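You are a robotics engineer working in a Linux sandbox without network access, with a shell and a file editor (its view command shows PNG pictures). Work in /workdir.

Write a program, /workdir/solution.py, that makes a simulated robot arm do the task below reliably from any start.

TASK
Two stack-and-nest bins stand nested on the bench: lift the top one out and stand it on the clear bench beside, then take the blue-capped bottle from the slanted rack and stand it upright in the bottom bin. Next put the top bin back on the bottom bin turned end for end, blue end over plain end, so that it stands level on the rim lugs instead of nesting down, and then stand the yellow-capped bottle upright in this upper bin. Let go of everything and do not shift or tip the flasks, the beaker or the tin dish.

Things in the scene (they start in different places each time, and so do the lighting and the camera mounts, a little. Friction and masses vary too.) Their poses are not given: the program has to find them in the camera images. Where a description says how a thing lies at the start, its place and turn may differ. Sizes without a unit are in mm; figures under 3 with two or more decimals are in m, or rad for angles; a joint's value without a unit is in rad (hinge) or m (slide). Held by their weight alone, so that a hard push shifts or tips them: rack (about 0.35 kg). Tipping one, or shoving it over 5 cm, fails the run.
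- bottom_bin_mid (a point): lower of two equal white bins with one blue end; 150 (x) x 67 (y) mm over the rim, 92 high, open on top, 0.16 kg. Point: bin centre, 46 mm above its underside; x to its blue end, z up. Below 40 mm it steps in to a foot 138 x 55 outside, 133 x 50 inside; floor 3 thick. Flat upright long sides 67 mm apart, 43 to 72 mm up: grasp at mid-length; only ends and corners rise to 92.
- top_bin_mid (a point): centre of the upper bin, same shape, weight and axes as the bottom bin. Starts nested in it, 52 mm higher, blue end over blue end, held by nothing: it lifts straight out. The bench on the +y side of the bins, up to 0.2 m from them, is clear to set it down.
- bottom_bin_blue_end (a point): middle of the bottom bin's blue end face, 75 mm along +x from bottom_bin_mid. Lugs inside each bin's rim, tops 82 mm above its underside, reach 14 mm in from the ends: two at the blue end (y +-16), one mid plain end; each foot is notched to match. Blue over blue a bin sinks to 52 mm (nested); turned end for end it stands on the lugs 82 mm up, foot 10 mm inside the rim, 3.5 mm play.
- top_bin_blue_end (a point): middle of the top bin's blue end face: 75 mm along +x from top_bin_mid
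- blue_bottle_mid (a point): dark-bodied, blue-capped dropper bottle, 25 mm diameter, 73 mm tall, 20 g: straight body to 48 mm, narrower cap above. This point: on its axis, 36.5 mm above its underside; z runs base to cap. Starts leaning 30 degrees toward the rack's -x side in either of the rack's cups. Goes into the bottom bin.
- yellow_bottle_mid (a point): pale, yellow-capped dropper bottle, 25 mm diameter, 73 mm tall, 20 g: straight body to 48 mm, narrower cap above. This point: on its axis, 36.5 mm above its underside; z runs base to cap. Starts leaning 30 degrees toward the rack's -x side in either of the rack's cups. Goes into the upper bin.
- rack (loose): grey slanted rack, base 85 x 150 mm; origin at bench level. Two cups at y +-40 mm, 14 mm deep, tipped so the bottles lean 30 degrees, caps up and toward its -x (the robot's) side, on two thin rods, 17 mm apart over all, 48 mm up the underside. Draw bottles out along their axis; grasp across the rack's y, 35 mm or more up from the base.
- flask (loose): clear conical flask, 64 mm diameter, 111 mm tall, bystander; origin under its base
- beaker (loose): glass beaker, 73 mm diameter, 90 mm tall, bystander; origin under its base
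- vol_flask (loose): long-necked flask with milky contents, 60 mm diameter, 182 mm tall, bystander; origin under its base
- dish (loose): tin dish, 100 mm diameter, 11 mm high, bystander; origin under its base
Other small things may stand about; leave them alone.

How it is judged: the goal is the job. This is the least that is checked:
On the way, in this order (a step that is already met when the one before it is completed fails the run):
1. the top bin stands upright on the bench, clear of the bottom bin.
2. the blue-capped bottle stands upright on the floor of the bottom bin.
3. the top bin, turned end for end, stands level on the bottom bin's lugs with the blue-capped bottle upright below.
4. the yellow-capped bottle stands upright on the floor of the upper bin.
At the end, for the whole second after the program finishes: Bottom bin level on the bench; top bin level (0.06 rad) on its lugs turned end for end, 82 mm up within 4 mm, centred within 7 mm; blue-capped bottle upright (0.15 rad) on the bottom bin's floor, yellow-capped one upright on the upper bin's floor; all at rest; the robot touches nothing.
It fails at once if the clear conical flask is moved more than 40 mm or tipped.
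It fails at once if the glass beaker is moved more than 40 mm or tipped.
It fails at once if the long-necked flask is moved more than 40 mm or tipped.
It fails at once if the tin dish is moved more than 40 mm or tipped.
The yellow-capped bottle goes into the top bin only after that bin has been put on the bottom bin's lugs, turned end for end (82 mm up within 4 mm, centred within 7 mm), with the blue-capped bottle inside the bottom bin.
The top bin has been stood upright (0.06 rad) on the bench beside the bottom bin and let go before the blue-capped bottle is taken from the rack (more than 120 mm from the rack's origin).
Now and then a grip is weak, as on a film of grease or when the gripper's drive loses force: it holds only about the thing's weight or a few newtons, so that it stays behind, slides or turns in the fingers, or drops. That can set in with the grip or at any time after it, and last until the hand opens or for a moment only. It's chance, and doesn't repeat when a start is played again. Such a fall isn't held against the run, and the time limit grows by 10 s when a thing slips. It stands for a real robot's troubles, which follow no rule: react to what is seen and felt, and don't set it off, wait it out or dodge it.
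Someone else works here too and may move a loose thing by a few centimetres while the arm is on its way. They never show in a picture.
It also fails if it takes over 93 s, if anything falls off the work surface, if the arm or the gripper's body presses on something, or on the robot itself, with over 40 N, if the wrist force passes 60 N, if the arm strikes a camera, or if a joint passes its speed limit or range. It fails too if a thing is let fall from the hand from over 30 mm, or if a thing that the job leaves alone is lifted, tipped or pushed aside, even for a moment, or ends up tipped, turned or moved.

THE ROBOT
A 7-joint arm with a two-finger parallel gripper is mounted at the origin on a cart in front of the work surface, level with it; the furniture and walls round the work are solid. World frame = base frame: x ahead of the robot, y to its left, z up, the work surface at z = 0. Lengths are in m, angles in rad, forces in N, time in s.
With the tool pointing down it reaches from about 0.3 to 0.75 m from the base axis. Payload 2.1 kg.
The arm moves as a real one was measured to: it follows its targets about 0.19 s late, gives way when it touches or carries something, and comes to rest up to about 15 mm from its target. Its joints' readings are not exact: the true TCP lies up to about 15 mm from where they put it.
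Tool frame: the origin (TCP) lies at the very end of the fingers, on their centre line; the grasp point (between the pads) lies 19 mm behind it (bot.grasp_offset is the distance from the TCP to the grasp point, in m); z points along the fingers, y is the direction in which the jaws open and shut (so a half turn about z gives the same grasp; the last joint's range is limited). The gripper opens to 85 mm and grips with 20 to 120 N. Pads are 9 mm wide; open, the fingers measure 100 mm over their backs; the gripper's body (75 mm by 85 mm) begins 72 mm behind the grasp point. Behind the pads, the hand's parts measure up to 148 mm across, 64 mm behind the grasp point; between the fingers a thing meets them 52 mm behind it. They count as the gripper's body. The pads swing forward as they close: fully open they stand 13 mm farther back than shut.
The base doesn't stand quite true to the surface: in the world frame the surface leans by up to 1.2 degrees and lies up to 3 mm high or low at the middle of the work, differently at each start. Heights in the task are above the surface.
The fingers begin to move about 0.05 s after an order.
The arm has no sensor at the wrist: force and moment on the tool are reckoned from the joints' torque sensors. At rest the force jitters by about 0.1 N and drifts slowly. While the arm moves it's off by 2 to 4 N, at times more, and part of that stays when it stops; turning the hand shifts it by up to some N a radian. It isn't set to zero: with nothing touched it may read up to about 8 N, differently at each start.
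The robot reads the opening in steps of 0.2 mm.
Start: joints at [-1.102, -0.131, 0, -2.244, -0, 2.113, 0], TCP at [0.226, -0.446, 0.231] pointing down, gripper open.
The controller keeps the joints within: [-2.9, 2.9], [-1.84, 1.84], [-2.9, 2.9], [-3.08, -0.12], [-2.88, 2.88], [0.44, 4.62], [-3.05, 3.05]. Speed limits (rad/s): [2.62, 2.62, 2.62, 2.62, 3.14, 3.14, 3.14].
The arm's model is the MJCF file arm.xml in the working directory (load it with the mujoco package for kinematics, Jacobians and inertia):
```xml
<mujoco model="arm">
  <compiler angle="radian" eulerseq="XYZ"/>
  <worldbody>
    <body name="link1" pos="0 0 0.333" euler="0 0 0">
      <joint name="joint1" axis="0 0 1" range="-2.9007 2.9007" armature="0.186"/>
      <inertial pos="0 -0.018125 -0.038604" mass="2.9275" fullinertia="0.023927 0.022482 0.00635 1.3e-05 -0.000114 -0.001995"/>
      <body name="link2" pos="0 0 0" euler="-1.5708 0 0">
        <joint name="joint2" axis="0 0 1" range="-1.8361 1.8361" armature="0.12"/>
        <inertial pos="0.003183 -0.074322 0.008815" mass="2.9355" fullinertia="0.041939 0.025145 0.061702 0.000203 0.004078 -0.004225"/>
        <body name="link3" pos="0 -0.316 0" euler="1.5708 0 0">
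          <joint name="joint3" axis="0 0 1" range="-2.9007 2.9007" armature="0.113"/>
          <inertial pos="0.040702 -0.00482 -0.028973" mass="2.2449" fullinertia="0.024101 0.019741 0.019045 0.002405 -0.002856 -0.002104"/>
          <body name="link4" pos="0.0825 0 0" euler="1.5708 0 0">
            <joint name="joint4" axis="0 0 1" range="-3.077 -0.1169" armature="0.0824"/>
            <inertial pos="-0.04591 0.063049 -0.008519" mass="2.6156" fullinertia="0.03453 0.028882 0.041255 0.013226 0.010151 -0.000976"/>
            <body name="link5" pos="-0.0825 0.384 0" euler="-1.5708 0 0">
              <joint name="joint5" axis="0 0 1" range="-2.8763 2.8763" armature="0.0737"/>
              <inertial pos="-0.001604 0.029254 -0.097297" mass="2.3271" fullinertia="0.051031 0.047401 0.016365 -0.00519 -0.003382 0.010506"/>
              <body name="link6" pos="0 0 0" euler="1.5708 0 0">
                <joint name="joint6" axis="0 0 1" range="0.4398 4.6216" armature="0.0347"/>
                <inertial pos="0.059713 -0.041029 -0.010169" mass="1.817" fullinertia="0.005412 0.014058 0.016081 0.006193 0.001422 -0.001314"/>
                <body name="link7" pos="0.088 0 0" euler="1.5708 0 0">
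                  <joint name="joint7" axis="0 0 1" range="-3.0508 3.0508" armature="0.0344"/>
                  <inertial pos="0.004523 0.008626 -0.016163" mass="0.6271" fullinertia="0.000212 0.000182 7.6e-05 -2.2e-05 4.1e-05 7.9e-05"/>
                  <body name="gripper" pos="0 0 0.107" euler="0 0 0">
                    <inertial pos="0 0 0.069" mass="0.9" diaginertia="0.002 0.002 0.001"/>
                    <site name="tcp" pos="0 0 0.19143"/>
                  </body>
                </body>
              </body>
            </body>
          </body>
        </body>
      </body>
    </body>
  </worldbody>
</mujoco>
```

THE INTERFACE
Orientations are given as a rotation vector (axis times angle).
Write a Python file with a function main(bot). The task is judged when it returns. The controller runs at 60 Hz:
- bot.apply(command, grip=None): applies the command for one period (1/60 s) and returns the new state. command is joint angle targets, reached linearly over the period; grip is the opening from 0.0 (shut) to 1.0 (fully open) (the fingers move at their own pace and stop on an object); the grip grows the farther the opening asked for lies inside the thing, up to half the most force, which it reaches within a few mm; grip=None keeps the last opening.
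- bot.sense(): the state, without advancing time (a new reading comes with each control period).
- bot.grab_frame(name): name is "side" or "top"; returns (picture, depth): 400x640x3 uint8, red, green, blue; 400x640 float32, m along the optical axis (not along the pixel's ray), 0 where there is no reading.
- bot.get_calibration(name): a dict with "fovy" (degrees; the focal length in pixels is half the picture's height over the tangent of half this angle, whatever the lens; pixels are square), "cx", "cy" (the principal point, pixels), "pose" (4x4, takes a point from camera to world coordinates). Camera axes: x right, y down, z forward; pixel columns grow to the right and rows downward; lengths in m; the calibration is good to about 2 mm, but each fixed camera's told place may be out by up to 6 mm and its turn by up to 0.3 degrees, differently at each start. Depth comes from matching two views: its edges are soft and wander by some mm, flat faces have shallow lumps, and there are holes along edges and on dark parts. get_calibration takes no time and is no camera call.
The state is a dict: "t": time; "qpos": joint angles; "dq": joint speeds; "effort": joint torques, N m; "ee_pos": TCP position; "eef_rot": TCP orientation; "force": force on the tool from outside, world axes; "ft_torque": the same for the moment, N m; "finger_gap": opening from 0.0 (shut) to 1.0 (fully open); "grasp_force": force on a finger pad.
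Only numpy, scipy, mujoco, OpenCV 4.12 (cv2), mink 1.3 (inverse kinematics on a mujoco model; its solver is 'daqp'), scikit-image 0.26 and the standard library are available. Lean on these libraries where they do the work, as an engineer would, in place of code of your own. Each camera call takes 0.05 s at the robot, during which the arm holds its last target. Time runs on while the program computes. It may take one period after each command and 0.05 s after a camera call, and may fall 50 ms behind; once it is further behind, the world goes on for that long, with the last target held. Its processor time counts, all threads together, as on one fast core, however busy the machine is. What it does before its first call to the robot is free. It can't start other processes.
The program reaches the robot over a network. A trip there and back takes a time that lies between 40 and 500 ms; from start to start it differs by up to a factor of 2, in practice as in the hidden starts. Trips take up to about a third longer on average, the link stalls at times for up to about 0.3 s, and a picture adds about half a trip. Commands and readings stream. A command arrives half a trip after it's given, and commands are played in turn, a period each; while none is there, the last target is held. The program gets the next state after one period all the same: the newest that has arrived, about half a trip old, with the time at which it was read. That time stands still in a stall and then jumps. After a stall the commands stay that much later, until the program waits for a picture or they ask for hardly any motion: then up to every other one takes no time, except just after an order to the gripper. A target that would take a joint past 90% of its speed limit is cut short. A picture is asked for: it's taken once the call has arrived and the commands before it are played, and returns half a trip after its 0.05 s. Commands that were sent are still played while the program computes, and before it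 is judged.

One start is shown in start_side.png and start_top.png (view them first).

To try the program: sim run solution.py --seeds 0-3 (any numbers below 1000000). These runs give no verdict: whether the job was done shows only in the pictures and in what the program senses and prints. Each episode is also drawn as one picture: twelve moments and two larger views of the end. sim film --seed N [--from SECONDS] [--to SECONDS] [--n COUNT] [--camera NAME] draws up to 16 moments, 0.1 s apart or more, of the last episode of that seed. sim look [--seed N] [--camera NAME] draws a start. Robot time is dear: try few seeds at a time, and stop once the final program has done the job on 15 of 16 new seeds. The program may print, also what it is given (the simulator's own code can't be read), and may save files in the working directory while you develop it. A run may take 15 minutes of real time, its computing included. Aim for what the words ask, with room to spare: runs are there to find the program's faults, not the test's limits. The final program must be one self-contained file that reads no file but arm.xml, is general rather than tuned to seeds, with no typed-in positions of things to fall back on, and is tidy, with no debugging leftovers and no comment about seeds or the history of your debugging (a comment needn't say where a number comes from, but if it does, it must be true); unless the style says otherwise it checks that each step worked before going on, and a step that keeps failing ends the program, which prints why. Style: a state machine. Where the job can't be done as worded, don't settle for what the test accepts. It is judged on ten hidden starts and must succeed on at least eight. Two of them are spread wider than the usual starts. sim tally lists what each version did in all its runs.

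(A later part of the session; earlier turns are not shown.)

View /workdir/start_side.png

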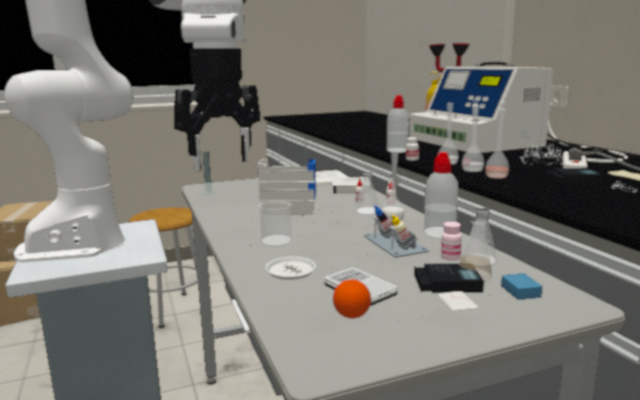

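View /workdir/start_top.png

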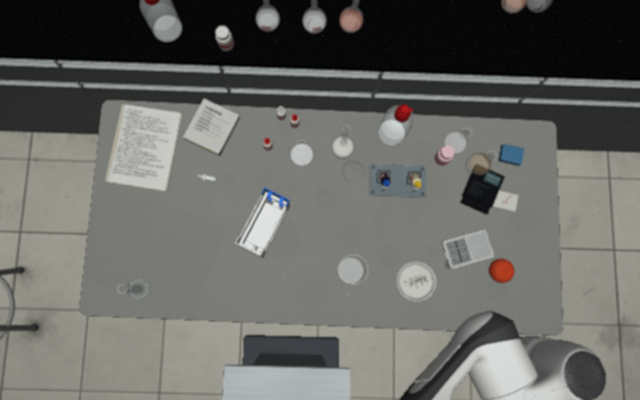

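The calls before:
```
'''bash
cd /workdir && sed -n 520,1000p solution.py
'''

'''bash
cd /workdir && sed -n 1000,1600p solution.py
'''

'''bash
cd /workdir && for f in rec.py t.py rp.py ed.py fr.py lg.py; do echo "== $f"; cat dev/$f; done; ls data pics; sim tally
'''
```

```text
        self.data.qpos[:] = q
        mujoco.mj_kinematics(self.model, self.data)
        T = np.eye(4)
        T[:3, :3], T[:3, 3] = self.data.site_xmat[0].reshape(3, 3), self.data.site_xpos[0]
        return T

    def dynamics(self, q, speed, acceleration):
        """The TCP's Jacobian and the torques the motion takes, gravity aside."""
        self.data.qpos[:], self.data.qvel[:], self.data.qacc[:] = q, speed, acceleration
        mujoco.mj_inverse(self.model, self.data)
        J = np.zeros((6, 7))
        mujoco.mj_jacSite(self.model, self.data, J[:3], J[3:], 0)
        return J, self.data.qfrc_inverse.copy()

    def solve(self, T, start, tasks, damping, rounds, slack):
        self.configuration.update(start)
        self.task.set_target(mink.SE3.from_matrix(T))
        for _ in range(rounds):
            step = mink.solve_ik(self.configuration, tasks, 1.0, "daqp", damping, limits=self.limits)
            self.configuration.integrate_inplace(step, 1.0)
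        error = self.task.compute_error(self.configuration)
        return self.configuration.q.copy() if norm(error[:3]) < 2 * MM and norm(error[3:]) < slack else None

    def inverse(self, T, near=None):
        """Joints for T, or None if it is out of reach. Without `near` the arm is kept untwisted.
        With it the joints move little, and the hand may tilt a bit where the wrist is straight."""
        if near is not None:
            self.task.set_orientation_cost(5)
            return self.solve(T, near, [self.task], damping=2.0, rounds=5, slack=0.15)
        azimuth = np.arctan2(T[1, 3], T[0, 3])
        twist = np.clip(wrap(azimuth - np.arctan2(T[0, 1], -T[1, 1])), -2.9, 2.9)
        self.task.set_orientation_cost(30)
        return self.solve(T, np.array([azimuth, 0.1, 0, -2.3, 0, 2.5, twist]), [self.task, self.posture],
                          damping=0.3, rounds=30, slack=0.01)


class HandEye:
    """Joint offsets and camera errors, fitted to all the evidence gathered so far."""

    USUAL = np.r_[-0.002, 0.005, 0.006, -0.005, 0.016, -0.012, np.zeros(13)]  # this arm's mean joint offsets
    SPREAD = np.r_[np.full(6, 0.005), 0.01, np.full(12, 0.0035)]

    def __init__(self, kinematics, top, side):
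        self.kinematics, self.top, self.side = kinematics, top, side
        self.evidence = []
        self.x = np.zeros(len(self.SPREAD))
        self.adopt(self.x)

    def adopt(self, x):
        errors = self.USUAL + x * self.SPREAD
        self.offsets = errors[:7]
        self.base = self.top.pose @ inv(self.top.told @ pose(errors[7:10], errors[10:13]))
        self.side.pose = self.base @ self.side.told @ pose(errors[13:16], errors[16:19])

    def hand(self, q):
        return self.base @ self.kinematics.forward(q + self.offsets)

    def joints(self, T, near=None):
        q = self.kinematics.inverse(inv(self.base) @ T, None if near is None else near + self.offsets)
        return None if q is None else q - self.offsets

    def add_sighting(self, camera, point, shift, q=None):
        """A point of the bench frame, or of the hand at joints q, was seen `shift` pixels off."""
        def pixel():
            return camera.project(point if q is None else transform(self.hand(q), point))

        print("   sight", point if q is None else "hand %s" % (point[2],), shift and (shift.pixels.round(2), shift.noise.round(2)))  # DEBUG
        if shift is not None:
            seen = pixel() + shift.pixels
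            self.evidence.append(lambda: (pixel() - seen) / shift.noise)

    def add_carry(self, q_grasp, before, q_release, after):
        """A bin was carried from one seen pose to another: it was left square and
        centred between the jaws, and as far along them as it was taken."""
        def mismatch():
            taken, left = inv(self.hand(q_grasp)) @ before, inv(self.hand(q_release)) @ after
            return np.array([(left[0, 3] - taken[0, 3]) / (0.7 * MM), left[1, 3] / (0.4 * MM), left[1, 0] / 0.005])

        print("   carry", (mismatch() * [.7, .4, 5]).round(1))  # DEBUG
        if np.abs(mismatch()).max() < 15:
            self.evidence.append(mismatch)

    def solve(self):
        def residual(x):
            self.adopt(x)
            return np.concatenate([x] + [term() for term in self.evidence])

        self.x = least_squares(residual, self.x, loss="soft_l1", f_scale=2.0, ftol=1e-3, max_nfev=6).x
        print("   cal", (self.x * self.SPREAD * 1e3).round(0), np.abs(residual(self.x)[19:]).max().round(1))  # DEBUG
        self.adopt(self.x)


class Servo:
    """Makes the soft, late and sticky joint servo follow a goal, one period at a time."""

    DELAY_TICKS = 8
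    JOINT_STIFFNESS, TOOL_STIFFNESS = np.diag([65, 45, 60, 24, 75, 42, 20]), np.diag([360] * 3 + [27] * 3)
    JOINT_DAMPING, TOOL_DAMPING = np.diag([8.5, 9.8, 8, 5.2, 7.5, 4, 2.6]), np.diag([31] * 3 + [3.4] * 3)
    FRICTION = 0.8 * np.array([0.95, 1.1, 0.75, 0.85, 1.9, 1.1, 0.7])  # a little under, so as not to hunt
    SAG = np.array([0, 0, 2.8, 0, 0, 0])

    def __init__(self, bot, kinematics):
        self.bot, self.kinematics = bot, kinematics
        self.state = bot.sense()
        self.trim, self.push = np.zeros(7), np.zeros(7)
        self.errors = deque([np.zeros(7)], 5)
        self.calm = self.stale = self.behind = 0
        self.restart()

    def restart(self):
        """Take where the arm is as the goal."""
        self.goal = np.array(self.state["qpos"])
        self.goals = deque([self.goal] * self.DELAY_TICKS, self.DELAY_TICKS)
        self.speed, self.acceleration = np.zeros(7), np.zeros(7)

    def grab_frame(self, name):
        frame = self.bot.grab_frame(name)
        self.state, self.behind = self.bot.sense(), 0
        return frame

    def tick(self, goal, grip, correct):
        speed, error = (goal - self.goal) * RATE, self.goals[0] - self.state["qpos"]
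        self.acceleration += 0.6 * ((speed - self.speed) * RATE - self.acceleration)
        slow = np.abs(goal - self.goals[0]).max() * RATE / self.DELAY_TICKS < 0.2
        self.goal, self.speed = goal, speed
        self.goals.append(goal)
        self.errors.append(error)
        self.calm = self.calm + 1 if slow else 0

        # Errors only tell something when the arm is slow and the commands are played on time.
        correct = correct and slow and self.behind == 0
        if not slow:
            self.trim *= 0.97
        elif correct and self.calm > 10:
            changing = (error - self.errors[0]) * RATE / 4 / 0.01
            self.trim = np.clip(self.trim + 2.5 * error / RATE / (1 + changing ** 2), -0.03, 0.03)
        self.push += 0.4 * (np.tanh(speed / 0.005 + correct * error / 0.002) - self.push)

        J, inertia = self.kinematics.dynamics(goal, speed, self.acceleration)
        torque = (inertia + (self.JOINT_DAMPING + J.T @ self.TOOL_DAMPING @ J) @ speed
                  + self.FRICTION * self.push + J.T @ self.SAG)
        stretch = np.linalg.solve(self.JOINT_STIFFNESS + J.T @ self.TOOL_STIFFNESS @ J, torque)
        previous, self.state = self.state, self.bot.apply(goal + self.trim + stretch, grip)
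        self.tool_speed = J[:3] @ self.state["dq"]

        # After a stall of the link the commands run late until they have stood still for a while.
        self.stale = self.stale + 1 if self.state["t"] == previous["t"] else 0
        if self.stale > 2:
            self.behind = max(self.behind, 2 * self.stale + 4)
        elif self.behind and not speed.any():
            self.behind -= 1


class Arm:
    """Moves of the hand in the bench frame."""

    TOP_SPEEDS = np.array([1.3, 1.3, 1.3, 1.3, 1.9, 1.9, 2.4])
    BUMP_FORCE, TOUCH_FORCE, TOUCH_SPEED = 11.0, 4.0, 0.022
    PAD_GIVE = 3 * MM

    def __init__(self, servo, eye):
        self.servo, self.eye = servo, eye
        self.opening = FULL_OPENING
        self.gripping = False

    @property
    def state(self):
        return self.servo.state

    @property
    def goal(self):
        return self.servo.goal

    @property
    def hand(self):
        return self.eye.hand(self.state["qpos"])

    @property
    def aim(self):
        return self.eye.hand(self.goal)

    @property
    def gap(self):
        return self.state["finger_gap"] * FULL_OPENING

    def tick(self, goal, correct=True):
        self.servo.tick(goal, self.opening / FULL_OPENING, correct)
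        if self.gripping and self.gap < 6 * MM:
            self.gripping = False
            raise Setback("it slipped out of the fingers")

    def wait(self, seconds, correct=True):
        for _ in range(round(seconds * RATE)):
            self.tick(self.goal, correct)

    def settle(self, tolerance=np.inf, patience=1.0):
        """Wait until the hand is at rest and, patience allowing, within tolerance of its aim.
        Errors along the fingers count less."""
        quiet = 0
        for i in range(2 * RATE):
            self.tick(self.goal)
            near = i > patience * RATE or norm(transform(inv(self.aim), self.hand[:3, 3]) * (1, 1, 0.3)) < tolerance
            still = np.abs(self.state["dq"]).max() < 0.04 and norm(self.servo.tool_speed) < 0.006
            quiet = quiet + 1 if near and still and not self.servo.stale > 2 else 0
            if quiet >= 4 and i > self.servo.DELAY_TICKS:
                break
        print("   settle", i, ((self.hand - self.aim)[:3, 3] * 1e3).round(1))  # DEBUG

    def joints(self, T, near=None):
        q = self.eye.joints(T, near)
        if q is None:
            raise Setback("the hand cannot reach there")
        return q

    def straight(self, T):
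        """Joint knots along the straight line from the aim to T."""
        knots, first = [self.goal], self.aim
        turn = Rotation.from_matrix(T[:3, :3] @ first[:3, :3].T).as_rotvec()
        for s in np.linspace(0, 1, 7)[1:]:
            between = pose(rotvec=s * turn) @ first
            between[:3, 3] = (1 - s) * first[:3, 3] + s * T[:3, 3]
            knots.append(self.joints(between, knots[-1]))
        return knots

    def force_against(self, direction, since):
        return (since - self.state["force"]) @ direction

    def follow(self, knots, speed, guard=None):
        """Pass through the knots with minimum jerk. False if the guard stopped the move."""
        spacing = np.linspace(0, 1, len(knots))
        path = CubicSpline(spacing, knots)
        length = norm(np.diff([self.eye.hand(q)[:3, 3] for q in knots], axis=0), axis=1).sum()
        seconds = max(1.875 * length / speed, 1.875 * (np.abs(path(spacing, 1)) / self.TOP_SPEEDS).max(),
                      0.3 + 1.5 * np.sqrt(length))
        for u in np.linspace(0, 1, int(seconds * RATE) + 1)[1:]:
            self.tick(path(u ** 3 * (10 - 15 * u + 6 * u * u)))
            if guard and guard():
                self.yield_to_contact()
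                return False
        return True

    def yield_to_contact(self):
        """Stop pressing: aim at where the arm is."""
        self.servo.restart()
        self.wait(0.25, correct=False)

    def line(self, T, speed=0.3):
        self.follow(self.straight(T), speed)

    def probe(self, T, speed=0.14):
        """A straight move that stops when the hand meets something. True if it got there."""
        direction, free = T[:3, 3] - self.aim[:3, 3], self.state["force"]
        direction /= norm(direction) + 1e-9
        return self.follow(self.straight(T), speed, lambda: self.force_against(direction, free) > self.BUMP_FORCE)

    def touch_down(self, depth):
        """Creep down by at most `depth`. True if what is held came to stand on something."""
        path = CubicSpline(np.linspace(0, depth, 7), self.straight(up(-depth) @ self.aim))
        down, resting = np.array([0, 0, -1.0]), self.state["force"]
        recent = deque([resting], RATE // 2)
        steps = np.minimum(np.arange(1, 10 * RATE) / 6, 1) * self.TOUCH_SPEED / RATE
        creep = np.cumsum(steps)
        for s in np.r_[creep[creep < depth], np.full(RATE // 2, depth)]:
            self.tick(path(s))
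            recent.append(self.state["force"])
            halted = self.servo.tool_speed @ down < 0.4 * self.TOUCH_SPEED
            if (halted and s > 6 * MM and self.force_against(down, recent[0]) > self.TOUCH_FORCE
                    or self.force_against(down, resting) > self.BUMP_FORCE):
                self.yield_to_contact()
                return True
        return False

    def travel(self, T, lowest=CLEAR, speed=0.7):
        """A free move to T, arched so that the TCP is no lower than `lowest` half way."""
        start, end, q = self.aim[:3, 3], T[:3, 3], self.joints(T)
        arch = max(0, lowest - (start[2] + end[2]) / 2) * min(1, norm(end - start) / 0.15)
        knots = []
        for s in np.linspace(0, 1, 7):
            near = (1 - s) * self.goal + s * q
            between = self.eye.hand(near)
            between[:3, 3] = (1 - s) * start + s * end + (0, 0, 4 * s * (1 - s) * arch)
            knots.append(self.joints(between, near))
        self.follow(knots, speed)

    def move_fingers(self, opening, speed=0.1):
        """Ramp the opening asked for and wait for the fingers to stop."""
        self.gripping = False
        start = self.gap
        for self.opening in np.linspace(start, opening, 2 + int(abs(opening - start) / speed * RATE)):
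            self.tick(self.goal, correct=False)
        gaps = deque(maxlen=10)
        for _ in range(RATE):
            self.tick(self.goal, correct=False)
            gaps.append((self.state["t"], self.gap))
            span, change = np.ptp(gaps, axis=0)
            if span > 0.13 and change < 0.5 * MM:
                break

    def grip(self, width):
        self.move_fingers(width - 12 * MM)
        print("   grip", round(self.gap * 1e3, 1), round(self.state["grasp_force"], 1))  # DEBUG
        if abs(self.gap + self.PAD_GIVE - width) > 3 * MM:
            raise Setback(f"the fingers closed to {self.gap / MM:.0f} mm instead of {width / MM:.0f} mm")
        self.opening, self.gripping = 0.0, True


# ---------------------------------------------------------------- the job

class State(Enum):
    SURVEY = auto()         # look, check what has been achieved, choose the next step
    GRASP_BIN = auto()
    PARK_BIN = auto()       # stand the upper bin on the bench
    STACK_BIN = auto()
    GRASP_BOTTLE = auto()
    STOW_BOTTLE = auto()    # stand the bottle in its bin
    STAND_BOTTLE = auto()   # stand a bottle that is held askew on the bench, to grasp it anew
    RECOVER = auto()
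    DONE = auto()


class Job:
    DRAWN_IN = flat(0.3, -0.08, 0) @ from_above(0.24)  # the arm hides neither the bins nor the rack
    MAX_TILT = 0.45                                    # of the hand inside a bin

    def __init__(self, bot, kinematics):
        self.servo = Servo(bot, kinematics)
        self.top, self.side = Camera(bot.get_calibration("top")), Camera(bot.get_calibration("side"))
        frame = self.servo.grab_frame("top")
        self.top.pose = bench_levelling(self.top, frame[1]) @ self.top.told
        self.eye = HandEye(kinematics, self.top, self.side)
        self.arm = Arm(self.servo, self.eye)
        self.home = self.arm.aim
        self.empty_top, self.empty_side = BenchView(self.top, frame, self.arm.goal), self.look_side()
        self.view, self.side_view = self.empty_top, self.empty_side  # from the latest survey
        self.lookout = self.home

        self.lower_bin = self.upper_bin = self.rack = None
        self.bottles, self.racked = {}, set()
        self.colour = "blue"  # the bottle whose turn it is
        self.held = None      # the hand's pose in the frame of what it holds
        self.carry = None     # the last carry of the upper bin, for the calibration
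        self.tries = Counter()

    def run(self):
        steps = {State.SURVEY: self.survey, State.GRASP_BIN: self.grasp_bin, State.PARK_BIN: self.park_bin,
                 State.STACK_BIN: self.stack_bin, State.GRASP_BOTTLE: self.grasp_bottle,
                 State.STOW_BOTTLE: self.stow_bottle, State.STAND_BOTTLE: self.stand_bottle,
                 State.RECOVER: self.recover}
        self.read_bins()
        self.read_bottles()
        self.tie_cameras()
        self.lookout = self.poised(0.24)
        state = State.SURVEY
        while state is not State.DONE:
            print(f"{self.arm.state['t']:5.1f} s  {state.name}")
            try:
                state = steps[state]()
            except Setback as setback:
                print(f"{self.arm.state['t']:5.1f} s  setback: {setback}")
                self.count_try((state, self.colour, "setback"), f"{state.name} keeps failing: {setback}")
                state = State.RECOVER

    def count_try(self, key, complaint):
        self.tries[key] += 1
        if self.tries[key] > MAX_TRIES:
            raise Hopeless(complaint)

    # ------------------------------------------------------------ seeing

    def look_top(self):
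        return BenchView(self.top, self.servo.grab_frame("top"), self.arm.state["qpos"])

    def look_side(self):
        return View(self.side, self.servo.grab_frame("side"), self.arm.state["qpos"])

    def look_from(self, lookout):
        self.arm.travel(lookout)
        self.arm.settle()
        self.view, self.side_view = self.look_top(), self.look_side()

    def tie_cameras(self):
        """Tell the calibration where the side camera sees what the top camera has found."""
        side, eye = self.empty_side, self.eye
        eye.add_sighting(self.side, transform(self.upper_bin, (0.07, 0, 0.07)),
                         side.colour_shift(placed(BIN, self.lower_bin) + placed(BIN, self.upper_bin), "blue", 10))
        for colour in self.racked:
            eye.add_sighting(self.side, transform(self.bottles[colour], (0, 0, CAP_HEIGHT)),
                             side.colour_shift(self.bottle_solids(), colour, 10))
        eye.solve()

    def sight_hand(self, top, side):
        """Refine the calibration from pictures of the open hand, if it stood still for them."""
        eye = self.eye
        if norm((eye.hand(top.joints) - eye.hand(side.joints))[:3, 3]) > 2 * MM:
            return
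        eye.add_sighting(self.top, (0, 0, DISC_Z * MM), top.disc_shift(eye.hand(top.joints), 16), top.joints)
        eye.add_sighting(self.side, (0, 0, -0.12),
                         side.hand_shift(eye.hand(side.joints), self.empty_side, 12), side.joints)
        eye.solve()
        if eye.hand(top.joints)[2, 2] > -0.9:  # tilted, so the top camera sees past the wrist
            eye.add_sighting(self.top, (0, 0, -0.09),
                             top.hand_shift(eye.hand(top.joints), self.empty_top, 5), top.joints)
            eye.solve()

    def read_bins(self):
        view, found = self.view, []
        guesses = view.bins()
        caps = [pixel for colour in BOTTLES if (pixel := view.cap(colour, guesses)) is not None]
        for guess in guesses:
            level = guess[2, 3]
            below = flat(0, 0, np.pi if level == ON_LUGS else 0, -level)
            T, quality = view.fit_flat(BIN + placed(BIN, below) if level else BIN, guess, caps)
            print("   bin", T[:3, 3].round(4), round(heading(T), 3), round(quality, 2))  # DEBUG
            if quality > 0.65:
                found.append((T, T @ below))
        if len(found) == 1 and found[0][0][2, 3] > 0:
            self.upper_bin, self.lower_bin = found[0]
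        elif len(found) == 2 and self.lower_bin is not None:
            self.lower_bin, self.upper_bin = sorted((T for T, _ in found), key=lambda T: apart(T, self.lower_bin))
        else:
            raise Setback("the two bins are not both seen upright")

    def read_bottles(self):
        view, bins = self.view, [self.upper_bin, self.lower_bin]
        self.bottles, self.racked, outside = {}, set(), {}
        for colour in BOTTLES:
            pixel = view.cap(colour, bins)
            if pixel is None:
                continue
            around = [T for T in bins if self.within(T, self.top.on_plane(pixel, T[2, 3] + 0.04))]
            if around:
                self.bottles[colour] = view.loose_bottle(
                    colour, pixel, around[0][2, 3] + BIN_FLOOR, placed(BIN, around[0]))
            else:
                outside[colour] = pixel
        groups = [outside] + [{colour: pixel} for colour, pixel in outside.items() if len(outside) > 1]
        for group in filter(None, groups):
            found = view.rack(group)
            if found and self.rack_is_real(*found, group):
                self.rack, self.racked = found[0], set(group)
                self.bottles.update(found[1])
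                break
        for colour in outside.keys() - self.racked:
            self.bottles[colour] = view.loose_bottle(colour, outside[colour], 0.0, self.rack_solids(outside[colour]))
        print("   bottles", {c: (T[:3, 3].round(4), T[:3, 2].round(2)) for c, T in self.bottles.items()})  # DEBUG

    def rack_is_real(self, rack, bottles, caps):
        """Whether a rack seen in a new place suits the picture better than bottles fallen out of it."""
        if self.rack is None or len(caps) > 1 or apart(rack, self.rack) < 5 * MM:
            return True
        (colour, pixel), = caps.items()
        fallen = self.view.loose_bottle(colour, pixel, 0.0, self.rack_solids(pixel))
        return self.view.best_of([placed(RACK, rack) + placed(BOTTLES[colour], bottles[colour]),
                                  placed(RACK, self.rack) + placed(BOTTLES[colour], fallen)]) == 0

    def rack_solids(self, pixel):
        """The rack, if it is near this pixel of the top picture."""
        near = self.rack is not None and norm(self.top.on_plane(pixel, 0) - self.rack[:3, 3]) < 0.15
        return placed(RACK, self.rack) if near else []

    def bottle_solids(self):
        return [s for colour, T in self.bottles.items() for s in placed(BOTTLES[colour], T)]

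    def bin_solids(self, T):
        """Both bins, with only the one at T keeping its blue end."""
        other = self.upper_bin if T is self.lower_bin else self.lower_bin
        return placed(BIN, T) + without_blue(placed(BIN, other))

    @staticmethod
    def within(bin_pose, point):
        return bool(np.all(np.abs(transform(inv(bin_pose), point)[:2]) < (0.07, 0.03)))

    def stands_in(self, colour, bin_pose):
        T = self.bottles.get(colour)
        if T is None or not self.within(bin_pose, transform(T, (0, 0, 0.04))):
            return False
        if T[2, 2] < 0.9:
            raise Hopeless(f"the {colour} bottle lies in a bin, where the hand does not fit round it")
        return True

    def stack_is_true(self):
```

```text
    def stack_is_true(self):
        """Whether the side camera sees both blue ends where a seated stack has them."""
        shifts = [self.side_view.colour_shift(self.bin_solids(T), "blue") for T in (self.lower_bin, self.upper_bin)]
        print("   stack", [s and s.pixels.round(2) for s in shifts])  # DEBUG
        seen = [shift.pixels for shift in shifts if shift]
        return self.upper_bin[2, 3] == ON_LUGS and all(abs(u) < 2.6 and abs(v) < 1.6 for u, v in seen)

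    def has_moved(self, side, solids, colour, pixels):
        """Whether the side camera sees a coloured part elsewhere than at the last survey."""
        before, now = (view.colour_shift(solids, colour) for view in (self.side_view, side))
        print("   moved", before and before.pixels.round(2), now and now.pixels.round(2))  # DEBUG
        return before is not None and (now is None or norm(now.pixels - before.pixels) > pixels)

    # ------------------------------------------------------------ planning

    def poised(self, distance=0.12):
        """Facing the next bottle in the rack, with the whole bench in view."""
        if self.colour not in self.racked:
            return self.DRAWN_IN
        return self.bottles[self.colour] @ from_above(BOTTLE_GRASP + distance)

    def least_twist(self, options, *hands):
        """The option whose hand poses, given by the functions `hands`, twist the wrist least."""
        def twist(option):
            joints = [self.eye.joints(hand(option)) for hand in hands]
            return max(np.inf if q is None else abs(q[6]) for q in joints)

        least, best = min((twist(option), i) for i, option in enumerate(options))
        if least == np.inf:
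            raise Setback("the hand cannot reach there")
        return options[best]

    def bottle_grasp(self):
        """The hand's pose in the bottle's frame, for a bottle in the rack, standing or lying."""
        T = self.bottles[self.colour]
        if self.colour in self.racked:
            return from_above(BOTTLE_GRASP)
        if T[2, 2] > 0.9:
            grasps = [from_above(BOTTLE_GRASP, turn - heading(T)) for turn in (0, 0.5, -0.5, 1, -1, 1.57)]
        else:  # lying with its x axis down: come in from the cap's side, fingertips just past its axis
            grasps = [pose((0, 0, 0.03), (0, -slant, 0)) @ from_above(-0.006, turn)
                      for slant in (0.8, 1.0, 1.2) for turn in (0, np.pi)]
        for grasp in grasps:
            joints = [self.eye.joints(T @ grasp @ up(-back)) for back in (0, 0.12)]
            if all(q is not None and abs(q[6]) < 2.6 for q in joints) and not self.view.obstructed(T @ grasp, 0.05):
                return grasp
        raise Hopeless(f"the {self.colour} bottle has fallen where the hand cannot get at it")

    def parking_place(self):
        """Clear bench on the +y side of the lower bin, for the upper bin turned end for end."""
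        x, y = self.lower_bin[:2, 3]
        outline = np.array(list(itertools.product(np.linspace(-0.075, 0.075, 9), (-0.034, 0, 0.034), [0])))
        moves = np.array(list(itertools.product(
            np.arange(-0.08, 0.061, 0.02), np.arange(0.11, 0.201, 0.015), np.arange(-0.45, 0.46, 0.15))))
        places = [flat(x + dx, y + dy, heading(self.lower_bin) + np.pi + turn) for dx, dy, turn in moves]
        points = np.array([transform(T, outline) for T in places])
        room = self.view.room(points).min(1)
        beside = np.abs(transform(inv(self.lower_bin), points)[..., 1]).min(1) - BIN_WIDTH / 2
        score = np.minimum(room, 0.035) + np.minimum(beside, 0.06) - np.abs(moves) @ (0.05, 0.05, 0.005)
        for i in np.argsort(-score)[:80]:
            q = self.eye.joints(places[i] @ self.held) if room[i] > 0.012 else None
            if q is not None and abs(q[6]) < 2.92:
                print("   park", moves[i], room[i].round(3), beside[i].round(3))  # DEBUG
                return places[i]
        raise Hopeless("there is no clear bench beside the bins")

    def standing_place(self):
        """Clear bench to stand the held bottle on, with the hand leaning toward the robot."""
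        spots = np.array(list(itertools.product(np.arange(0.44, 0.67, 0.02), np.arange(-0.4, 0.41, 0.02), [0])))
        spots = spots[self.view.room(spots) > 0.055]
        lean = np.arctan2(self.held[1, 2], self.held[0, 2]) if self.held[2, 2] > -0.999 else 0
        for x, y, _ in sorted(spots, key=lambda spot: norm(spot - self.arm.aim[:3, 3])):
            place = flat(x, y, np.arctan2(y, x) - lean)
            if not self.view.obstructed(place @ self.held, 0.05):
                for turn in (0, 0.4, -0.4):
                    T = place @ flat(0, 0, turn)
                    if self.eye.joints(T @ self.held) is not None and not self.view.obstructed(T @ self.held, 0.05):
                        return T
        raise Hopeless("there is no clear bench to stand the bottle on")

    # ------------------------------------------------------------ states

    def survey(self):
        self.arm.opening = FULL_OPENING
        lookout, self.lookout = self.lookout, self.DRAWN_IN
        self.look_from(lookout)
        if lookout is self.DRAWN_IN:
            self.lookout = self.home  # the next place to look from, should something be hidden
        self.read_bins()
        self.read_bottles()
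        parked = self.upper_bin[2, 3] == 0
        if self.carry and parked:
            self.eye.add_carry(*self.carry, self.upper_bin)
        self.carry = None
        if lookout[2, 2] > -0.9:
            self.sight_hand(self.view, self.side_view)

        if parked:
            self.colour = "yellow" if self.stands_in("blue", self.lower_bin) else "blue"
        if self.colour == "blue":
            step = State.GRASP_BOTTLE if parked else State.GRASP_BIN
        elif parked or not self.stack_is_true():
            step = State.GRASP_BIN
        elif self.stands_in("yellow", self.upper_bin):
            return State.DONE
        else:
            step = State.GRASP_BOTTLE
        if step is State.GRASP_BOTTLE and self.colour not in self.bottles:
            raise Setback(f"the {self.colour} bottle is not to be seen")
        self.count_try((step, self.colour), f"{step.name} has been tried again and again without getting on")
        self.lookout = self.DRAWN_IN
        return step

    def seat(self):
        return self.lower_bin @ flat(0, 0, np.pi, ON_LUGS)

    def grasp_bin(self):
        arm, stacking = self.arm, self.colour == "yellow"
        stops = [self.upper_bin, self.seat()] if stacking else [self.upper_bin]
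        self.held = self.least_twist([from_above(BIN_GRASP, turn) for turn in (0, np.pi)],
                                     *[T.__matmul__ for T in stops])
        grasp = self.upper_bin @ self.held
        arm.travel(up(0.075) @ grasp)
        arm.settle()
        top, side = self.look_top(), self.look_side()
        self.sight_hand(top, side)
        if self.has_moved(side, self.bin_solids(self.upper_bin), "blue", 1.0):
            raise Setback("the upper bin has been moved")
        arm.line(up(0.045) @ grasp)
        arm.settle(2 * MM, 0.4)
        if not arm.probe(grasp):
            raise Setback("the fingers met something on the way down")
        arm.settle(1.5 * MM, 0.5)
        self.carry = (np.array(arm.state["qpos"]), self.upper_bin)
        self.held[[0, 2], 3] = (inv(self.upper_bin) @ arm.hand)[[0, 2], 3]
        arm.grip(BIN_WIDTH)
        arm.line(at_height(arm.aim, BIN_CARRY + BIN_GRASP), 0.2)
        return State.STACK_BIN if stacking else State.PARK_BIN

    def set_down(self, place, opening, leeway=0.012):
        """Lower what is held until it stands near `place`, and let go.
        Returns how much higher than expected it touched."""
        arm = self.arm
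        if arm.probe(up(leeway) @ place @ self.held):
            arm.settle(2 * MM, 0.3)
            if not arm.touch_down(leeway + 0.014):
                raise Setback("nothing was felt below")
        error = (inv(place) @ arm.hand @ inv(self.held))[:3, 3]
        print("   down", (error * 1e3).round(1))  # DEBUG
        if error[2] > 0.04:
            raise Setback("it met something on the way down")
        arm.move_fingers(opening, 0.06)
        return error[2]

    def park_bin(self):
        arm = self.arm
        place = self.upper_bin if self.upper_bin[2, 3] == 0 else self.parking_place()
        arm.travel(up(BIN_CARRY) @ place @ self.held, lowest=0)
        early = self.set_down(place, FULL_OPENING)
        self.carry = (*self.carry, np.array(arm.state["qpos"])) if self.carry and abs(early) < 4 * MM else None
        arm.line(at_height(arm.aim, 0.14))
        self.lookout = self.poised() if self.colour == "blue" else self.DRAWN_IN
        return State.SURVEY

    def stack_bin(self):
        arm, seat = self.arm, self.seat()
        self.carry = None
        arm.travel(at_height(seat, BIN_CARRY) @ self.held, lowest=0)
        arm.settle()
        side = self.look_side()
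        if self.has_moved(side, placed(BIN, self.lower_bin), "blue", 1.0):
            raise Setback("the lower bin has been moved")
        slid = side.colour_shift(placed(BIN, arm.hand @ inv(self.held)), "blue", 12)
        print("   slid", slid and slid.pixels.round(2))  # DEBUG
        if slid is None or norm(slid.pixels) > 1.6:
            raise Setback("the bin has shifted in the fingers")
        for dx, dy in ((0, 0), (3.5, 0), (-3.5, 0), (0, 3.5), (0, -3.5)):
            if not arm.probe(seat @ pose((dx * MM, dy * MM, BIN_RIM - ON_LUGS + 0.007)) @ self.held):
                raise Setback("the bin met something above the rim")
            arm.settle(0.9 * MM)
            touched = arm.touch_down(0.027)
            error = (inv(seat) @ arm.hand @ inv(self.held))[:3, 3]
            print("   seat", (error * 1e3).round(1))  # DEBUG
            if touched and abs(error[2]) < 5 * MM:
                arm.move_fingers(FULL_OPENING, 0.06)
                arm.line(at_height(arm.aim, CLEAR))
                self.lookout = self.poised()
                return State.SURVEY
            arm.line(at_height(arm.aim @ inv(self.held), BIN_RIM + 0.008) @ self.held)
        raise Setback("the bin does not find its seat on the lugs")

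    def grasp_bottle(self):
        arm = self.arm
        self.held = self.bottle_grasp()
        grasp = self.bottles[self.colour] @ self.held
        arm.opening = 0.06 if self.colour in self.racked else 0.05
        if norm((arm.aim - grasp @ up(-0.12))[:3]) > 0.05:
            arm.travel(grasp @ up(-0.12))
        arm.line(grasp @ up(-0.065))
        arm.settle(2 * MM, 0.3)
        if self.has_moved(self.look_side(), self.bottle_solids(), self.colour, 1.8):
            raise Setback("the bottle has been moved")
        if not arm.probe(grasp, 0.12):
            raise Setback("the fingers met something on the way in")
        arm.settle(0.9 * MM)
        arm.grip(BOTTLE_WIDTH)
        if self.colour in self.racked:
            arm.line(arm.aim @ up(-0.11), 0.2)
        else:
            arm.line(up(0.13) @ arm.aim, 0.2)
        return State.STOW_BOTTLE if self.held[2, 2] < -np.cos(self.MAX_TILT) else State.STAND_BOTTLE

    def stow_bottle(self):
        arm = self.arm
        target = self.lower_bin if self.colour == "blue" else self.upper_bin
        place = self.least_twist([target @ flat(0, 0, turn, BIN_FLOOR) for turn in (-np.pi / 2, np.pi / 2)],
                                 lambda T: T @ self.held)
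        # With the jaws half turned from the side camera, it sees both a slide and a turn of the bottle.
        sight = place[:2, 3] - self.side.pose[:2, 3]
        jaws = heading(place) + np.pi / 2 - np.arctan2(sight[1], sight[0])
        turn = min((wrap(2 * (angle - jaws)) / 2 for angle in (-0.9, 0.9)), key=abs)
        arm.travel(place @ flat(0, 0, turn, 0.125) @ self.held, lowest=CLEAR + BOTTLE_GRASP)
        arm.settle()
        side = self.look_side()
        if self.has_moved(side, self.bin_solids(target), "blue", 1.0):
            self.count_try((State.STOW_BOTTLE, self.colour), "the bins keep being moved")
            self.look_from(self.DRAWN_IN)
            self.read_bins()
            return State.STOW_BOTTLE
        self.held = inv(side.bottle_in_hand(self.colour, arm.hand, inv(self.held), self.empty_side))
        if self.held[2, 2] > -np.cos(self.MAX_TILT):
            return State.STAND_BOTTLE
        self.set_down(place, 0.045)
        arm.line(up(0.13) @ arm.aim, 0.25)
        return State.SURVEY

    def stand_bottle(self):
        arm = self.arm
        place = self.standing_place()
        arm.travel(up(0.13) @ place @ self.held, lowest=CLEAR + BOTTLE_GRASP)
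        self.set_down(place, 0.06)
        arm.line(arm.aim @ up(-0.06))
        arm.line(at_height(arm.aim, 0.14))
        return State.SURVEY

    def recover(self):
        """Back away. Whatever is still held is set down on the bench first."""
        arm = self.arm
        self.carry = None
        arm.yield_to_contact()
        if arm.gripping:
            holds_bin = arm.gap > (BIN_WIDTH + BOTTLE_WIDTH) / 2
            arm.line(at_height(arm.aim, max(arm.aim[2, 3], BIN_CARRY + BIN_GRASP if holds_bin else CLEAR + 0.03)))
            return State.PARK_BIN if holds_bin else State.STAND_BOTTLE
        arm.move_fingers(min(max(arm.opening, arm.gap + 0.02), FULL_OPENING))
        if arm.aim[2, 3] < CLEAR:
            arm.line(arm.aim @ up(-min(0.12, CLEAR - arm.aim[2, 3])))
        return State.SURVEY


def main(bot):
    kinematics = Kinematics()
    try:
        Job(bot, kinematics).run()
        print("Done: both bottles stand in the restacked bins.")
    except (Hopeless, Setback) as reason:
        print(f"Stopped: {reason}.")
```

```text
== rec.py
import sys,os,pickle,time,numpy as np,importlib.util
sp=importlib.util.spec_from_file_location('solution','/workdir/solution.py'); S=importlib.util.module_from_spec(sp); sp.loader.exec_module(S)
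np.set_printoptions(suppress=True,linewidth=200)
class P:
    def __init__(s,b): s.b=b; s.log=[]; s.fr=[]; s.grasp_offset=b.grasp_offset
    def apply(s,c,g=None):
        r=s.b.apply(c,g); s.log.append((np.array(c),g,r)); return r
    def sense(s): return s.b.sense()
    def get_calibration(s,n): return s.b.get_calibration(n)
    def grab_frame(s,n):
        f=s.b.grab_frame(n); s.fr.append((n,s.b.sense(),f)); return f
def main(bot,run=None):
    p=P(bot)
    try: (run or S.main)(p)
    finally:
        cal={n:bot.get_calibration(n) for n in('top','side')}; tag='%05d'%(int(cal['top']['pose'][0,3]*1e7)%100000); print('TAG',tag,'end',bot.sense()['t'])
        fr=[(n,s,(f[0],(f[1]*1e4).clip(0,65535).astype(np.uint16))) for n,s,f in p.fr[:46]]
        pickle.dump(dict(log=p.log,fr=fr,cal=cal),open('/workdir/data/run_%s.pkl'%tag,'wb'))
== t.py
exec(open('dev/rp.py').read())
import time
for tag in sys.argv[1:]:
  print('=====',tag); R=load(tag); j=Job(B(R),Kinematics()); j.read_bins(); j.read_bottles(); j.tie_cameras(); F=R['fr']; nb=0
  for i,(n,s,f) in enumerate(F):
    if n=='top' and i>1 and i+1<len(F):
        j.view=BenchView(j.top,f,s['qpos']); j.side_view=View(j.side,F[i+1][2],F[i+1][1]['qpos']); H=j.eye.hand(s['qpos'])
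        if H[2,2]>-.9 or H[0,3]<.35:
            print('---',s['t']); t=time.time()
            try:
                j.read_bins(); j.read_bottles()
                if j.upper_bin[2,3]==ON_LUGS: j.stack_is_true()
            except Setback as e: print(e)
        if H[0,3]>.35: j.sight_hand(j.view,j.side_view)
    if n=='side' and 15<s['finger_gap']*85<27:
        t=time.time(); View(j.side,f,s['qpos']).bottle_in_hand('blue' if s['t']<(45 if F[-1][1]['t']<75 else 60) else 'yellow',j.eye.hand(s['qpos']),inv(from_above(.023)),j.empty_side); print(round(time.time()-t,2))
== rp.py
import sys; sys.path.insert(0,'.')
from solution import *; import pickle
np.set_printoptions(suppress=True,linewidth=200)
def load(tag):
    R=pickle.load(open('data/run_%s.pkl'%tag,'rb')); R['fr']=[(n,s,(f[0],f[1].astype(np.float32)/1e4)) for n,s,f in R['fr']]; return R
class B:
    def __init__(s,R): s.R=R; s.i=0
    def sense(s): return s.R['fr'][max(0,s.i-1)][1]
    def get_calibration(s,n): return s.R['cal'][n]
    def grab_frame(s,n):
        while s.R['fr'][s.i][0]!=n: s.i+=1
        s.i+=1; return s.R['fr'][s.i-1][2]
== ed.py
s=open('/workdir/solution.py').read()
def rep(a,b):
    global s
    assert a in s,a
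    s=s.replace(a,b)
def between(a,b,new):
    global s
    i=s.index(a); j=s.index(b,i); s=s[:i]+new+s[j:]
def save(): open('/workdir/solution.py','w').write(s)
== fr.py
import sys; sys.path.insert(0,'.'); sys.path.insert(0,'dev')
import pickle,numpy as np,cv2
R=pickle.load(open('data/run_%s.pkl'%sys.argv[1],'rb')); cam=sys.argv[2]; t0,t1=(float(sys.argv[3]),float(sys.argv[4])) if len(sys.argv)>3 else (0,999)
o=[]
for n,s,f in R['fr']:
    if n==cam and t0<=s['t']<=t1:
        w=np.s_[110:330,170:470] if n=='top' else np.s_[50:270,190:490]
        im=cv2.resize(f[0][w][...,::-1],None,fx=1.9,fy=1.9,interpolation=2); cv2.putText(im,'%.1f'%s['t'],(5,20),0,.7,(0,255,255),2); o.append(im)
o=o[:12]; o+=[o[0]*0]*(-len(o)%3)
cv2.imwrite('pics/%s.png'%cam,np.vstack([np.hstack(o[i:i+3]) for i in range(0,len(o),3)]))
== lg.py
import sys; sys.path.insert(0,'.')
from solution import *; import pickle
np.set_printoptions(precision=1,suppress=True,linewidth=220)
R=pickle.load(open('data/run_%s.pkl'%sys.argv[1],'rb')); K=Kinematics(); t0,t1,st=float(sys.argv[2]),float(sys.argv[3]),int(sys.argv[4])
for c,g,s in R['log'][::st]:
    if t0<=s['t']<=t1: print('%.2f'%s['t'],'cmd',K.forward(c)[:3,3]*1e3,'pos',s['ee_pos']*1e3,'F',s['force'],'M',s['ft_torque']*10,'gap %.1f/%.1f %.0f'%(s['finger_gap']*85,g*85,s['grasp_force']),'dq %.3f'%abs(s['dq']).max())
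data:
E1.pkl
cap_1799213901961520297.pkl
cap_1799213902073150776.pkl
cap_1799213902109956663.pkl
cap_1799213902906777863.pkl
cap_1799213906939055027.pkl
cap_1799213907076417195.pkl
run_12095.pkl
run_15636.pkl
run_20397.pkl
run_41280.pkl
run_64136.pkl
run_90337.pkl
run_96453.pkl
x.npy
x2.npy

pics:
a.png
b.png
film_11_1.png
film_11_2.png
film_11_3.png
film_15_2.png
film_15_4.png
film_15_5.png
film_15_6.png
film_7_1.png
film_8_0.png
look_2.png
part_0_1.png
part_1_0.png
part_2_2.png
side.png
top.png
version 1, dev/cap.py: 6 runs, on seeds 0-5; peak wrist force 0 N, highest fall 0 mm, largest shift of a thing to be left alone 0 mm
version 2, dev/e1.py: 1 runs, on seeds 1; peak wrist force 5 N, highest fall 0 mm, largest shift of a thing to be left alone 0 mm
version 3, dev/rec.py: 8 runs, on seeds 0-6; peak wrist force 27 N, highest fall 0 mm, largest shift of a thing to be left alone 20 mm
The program as it stands hasn't run.
```

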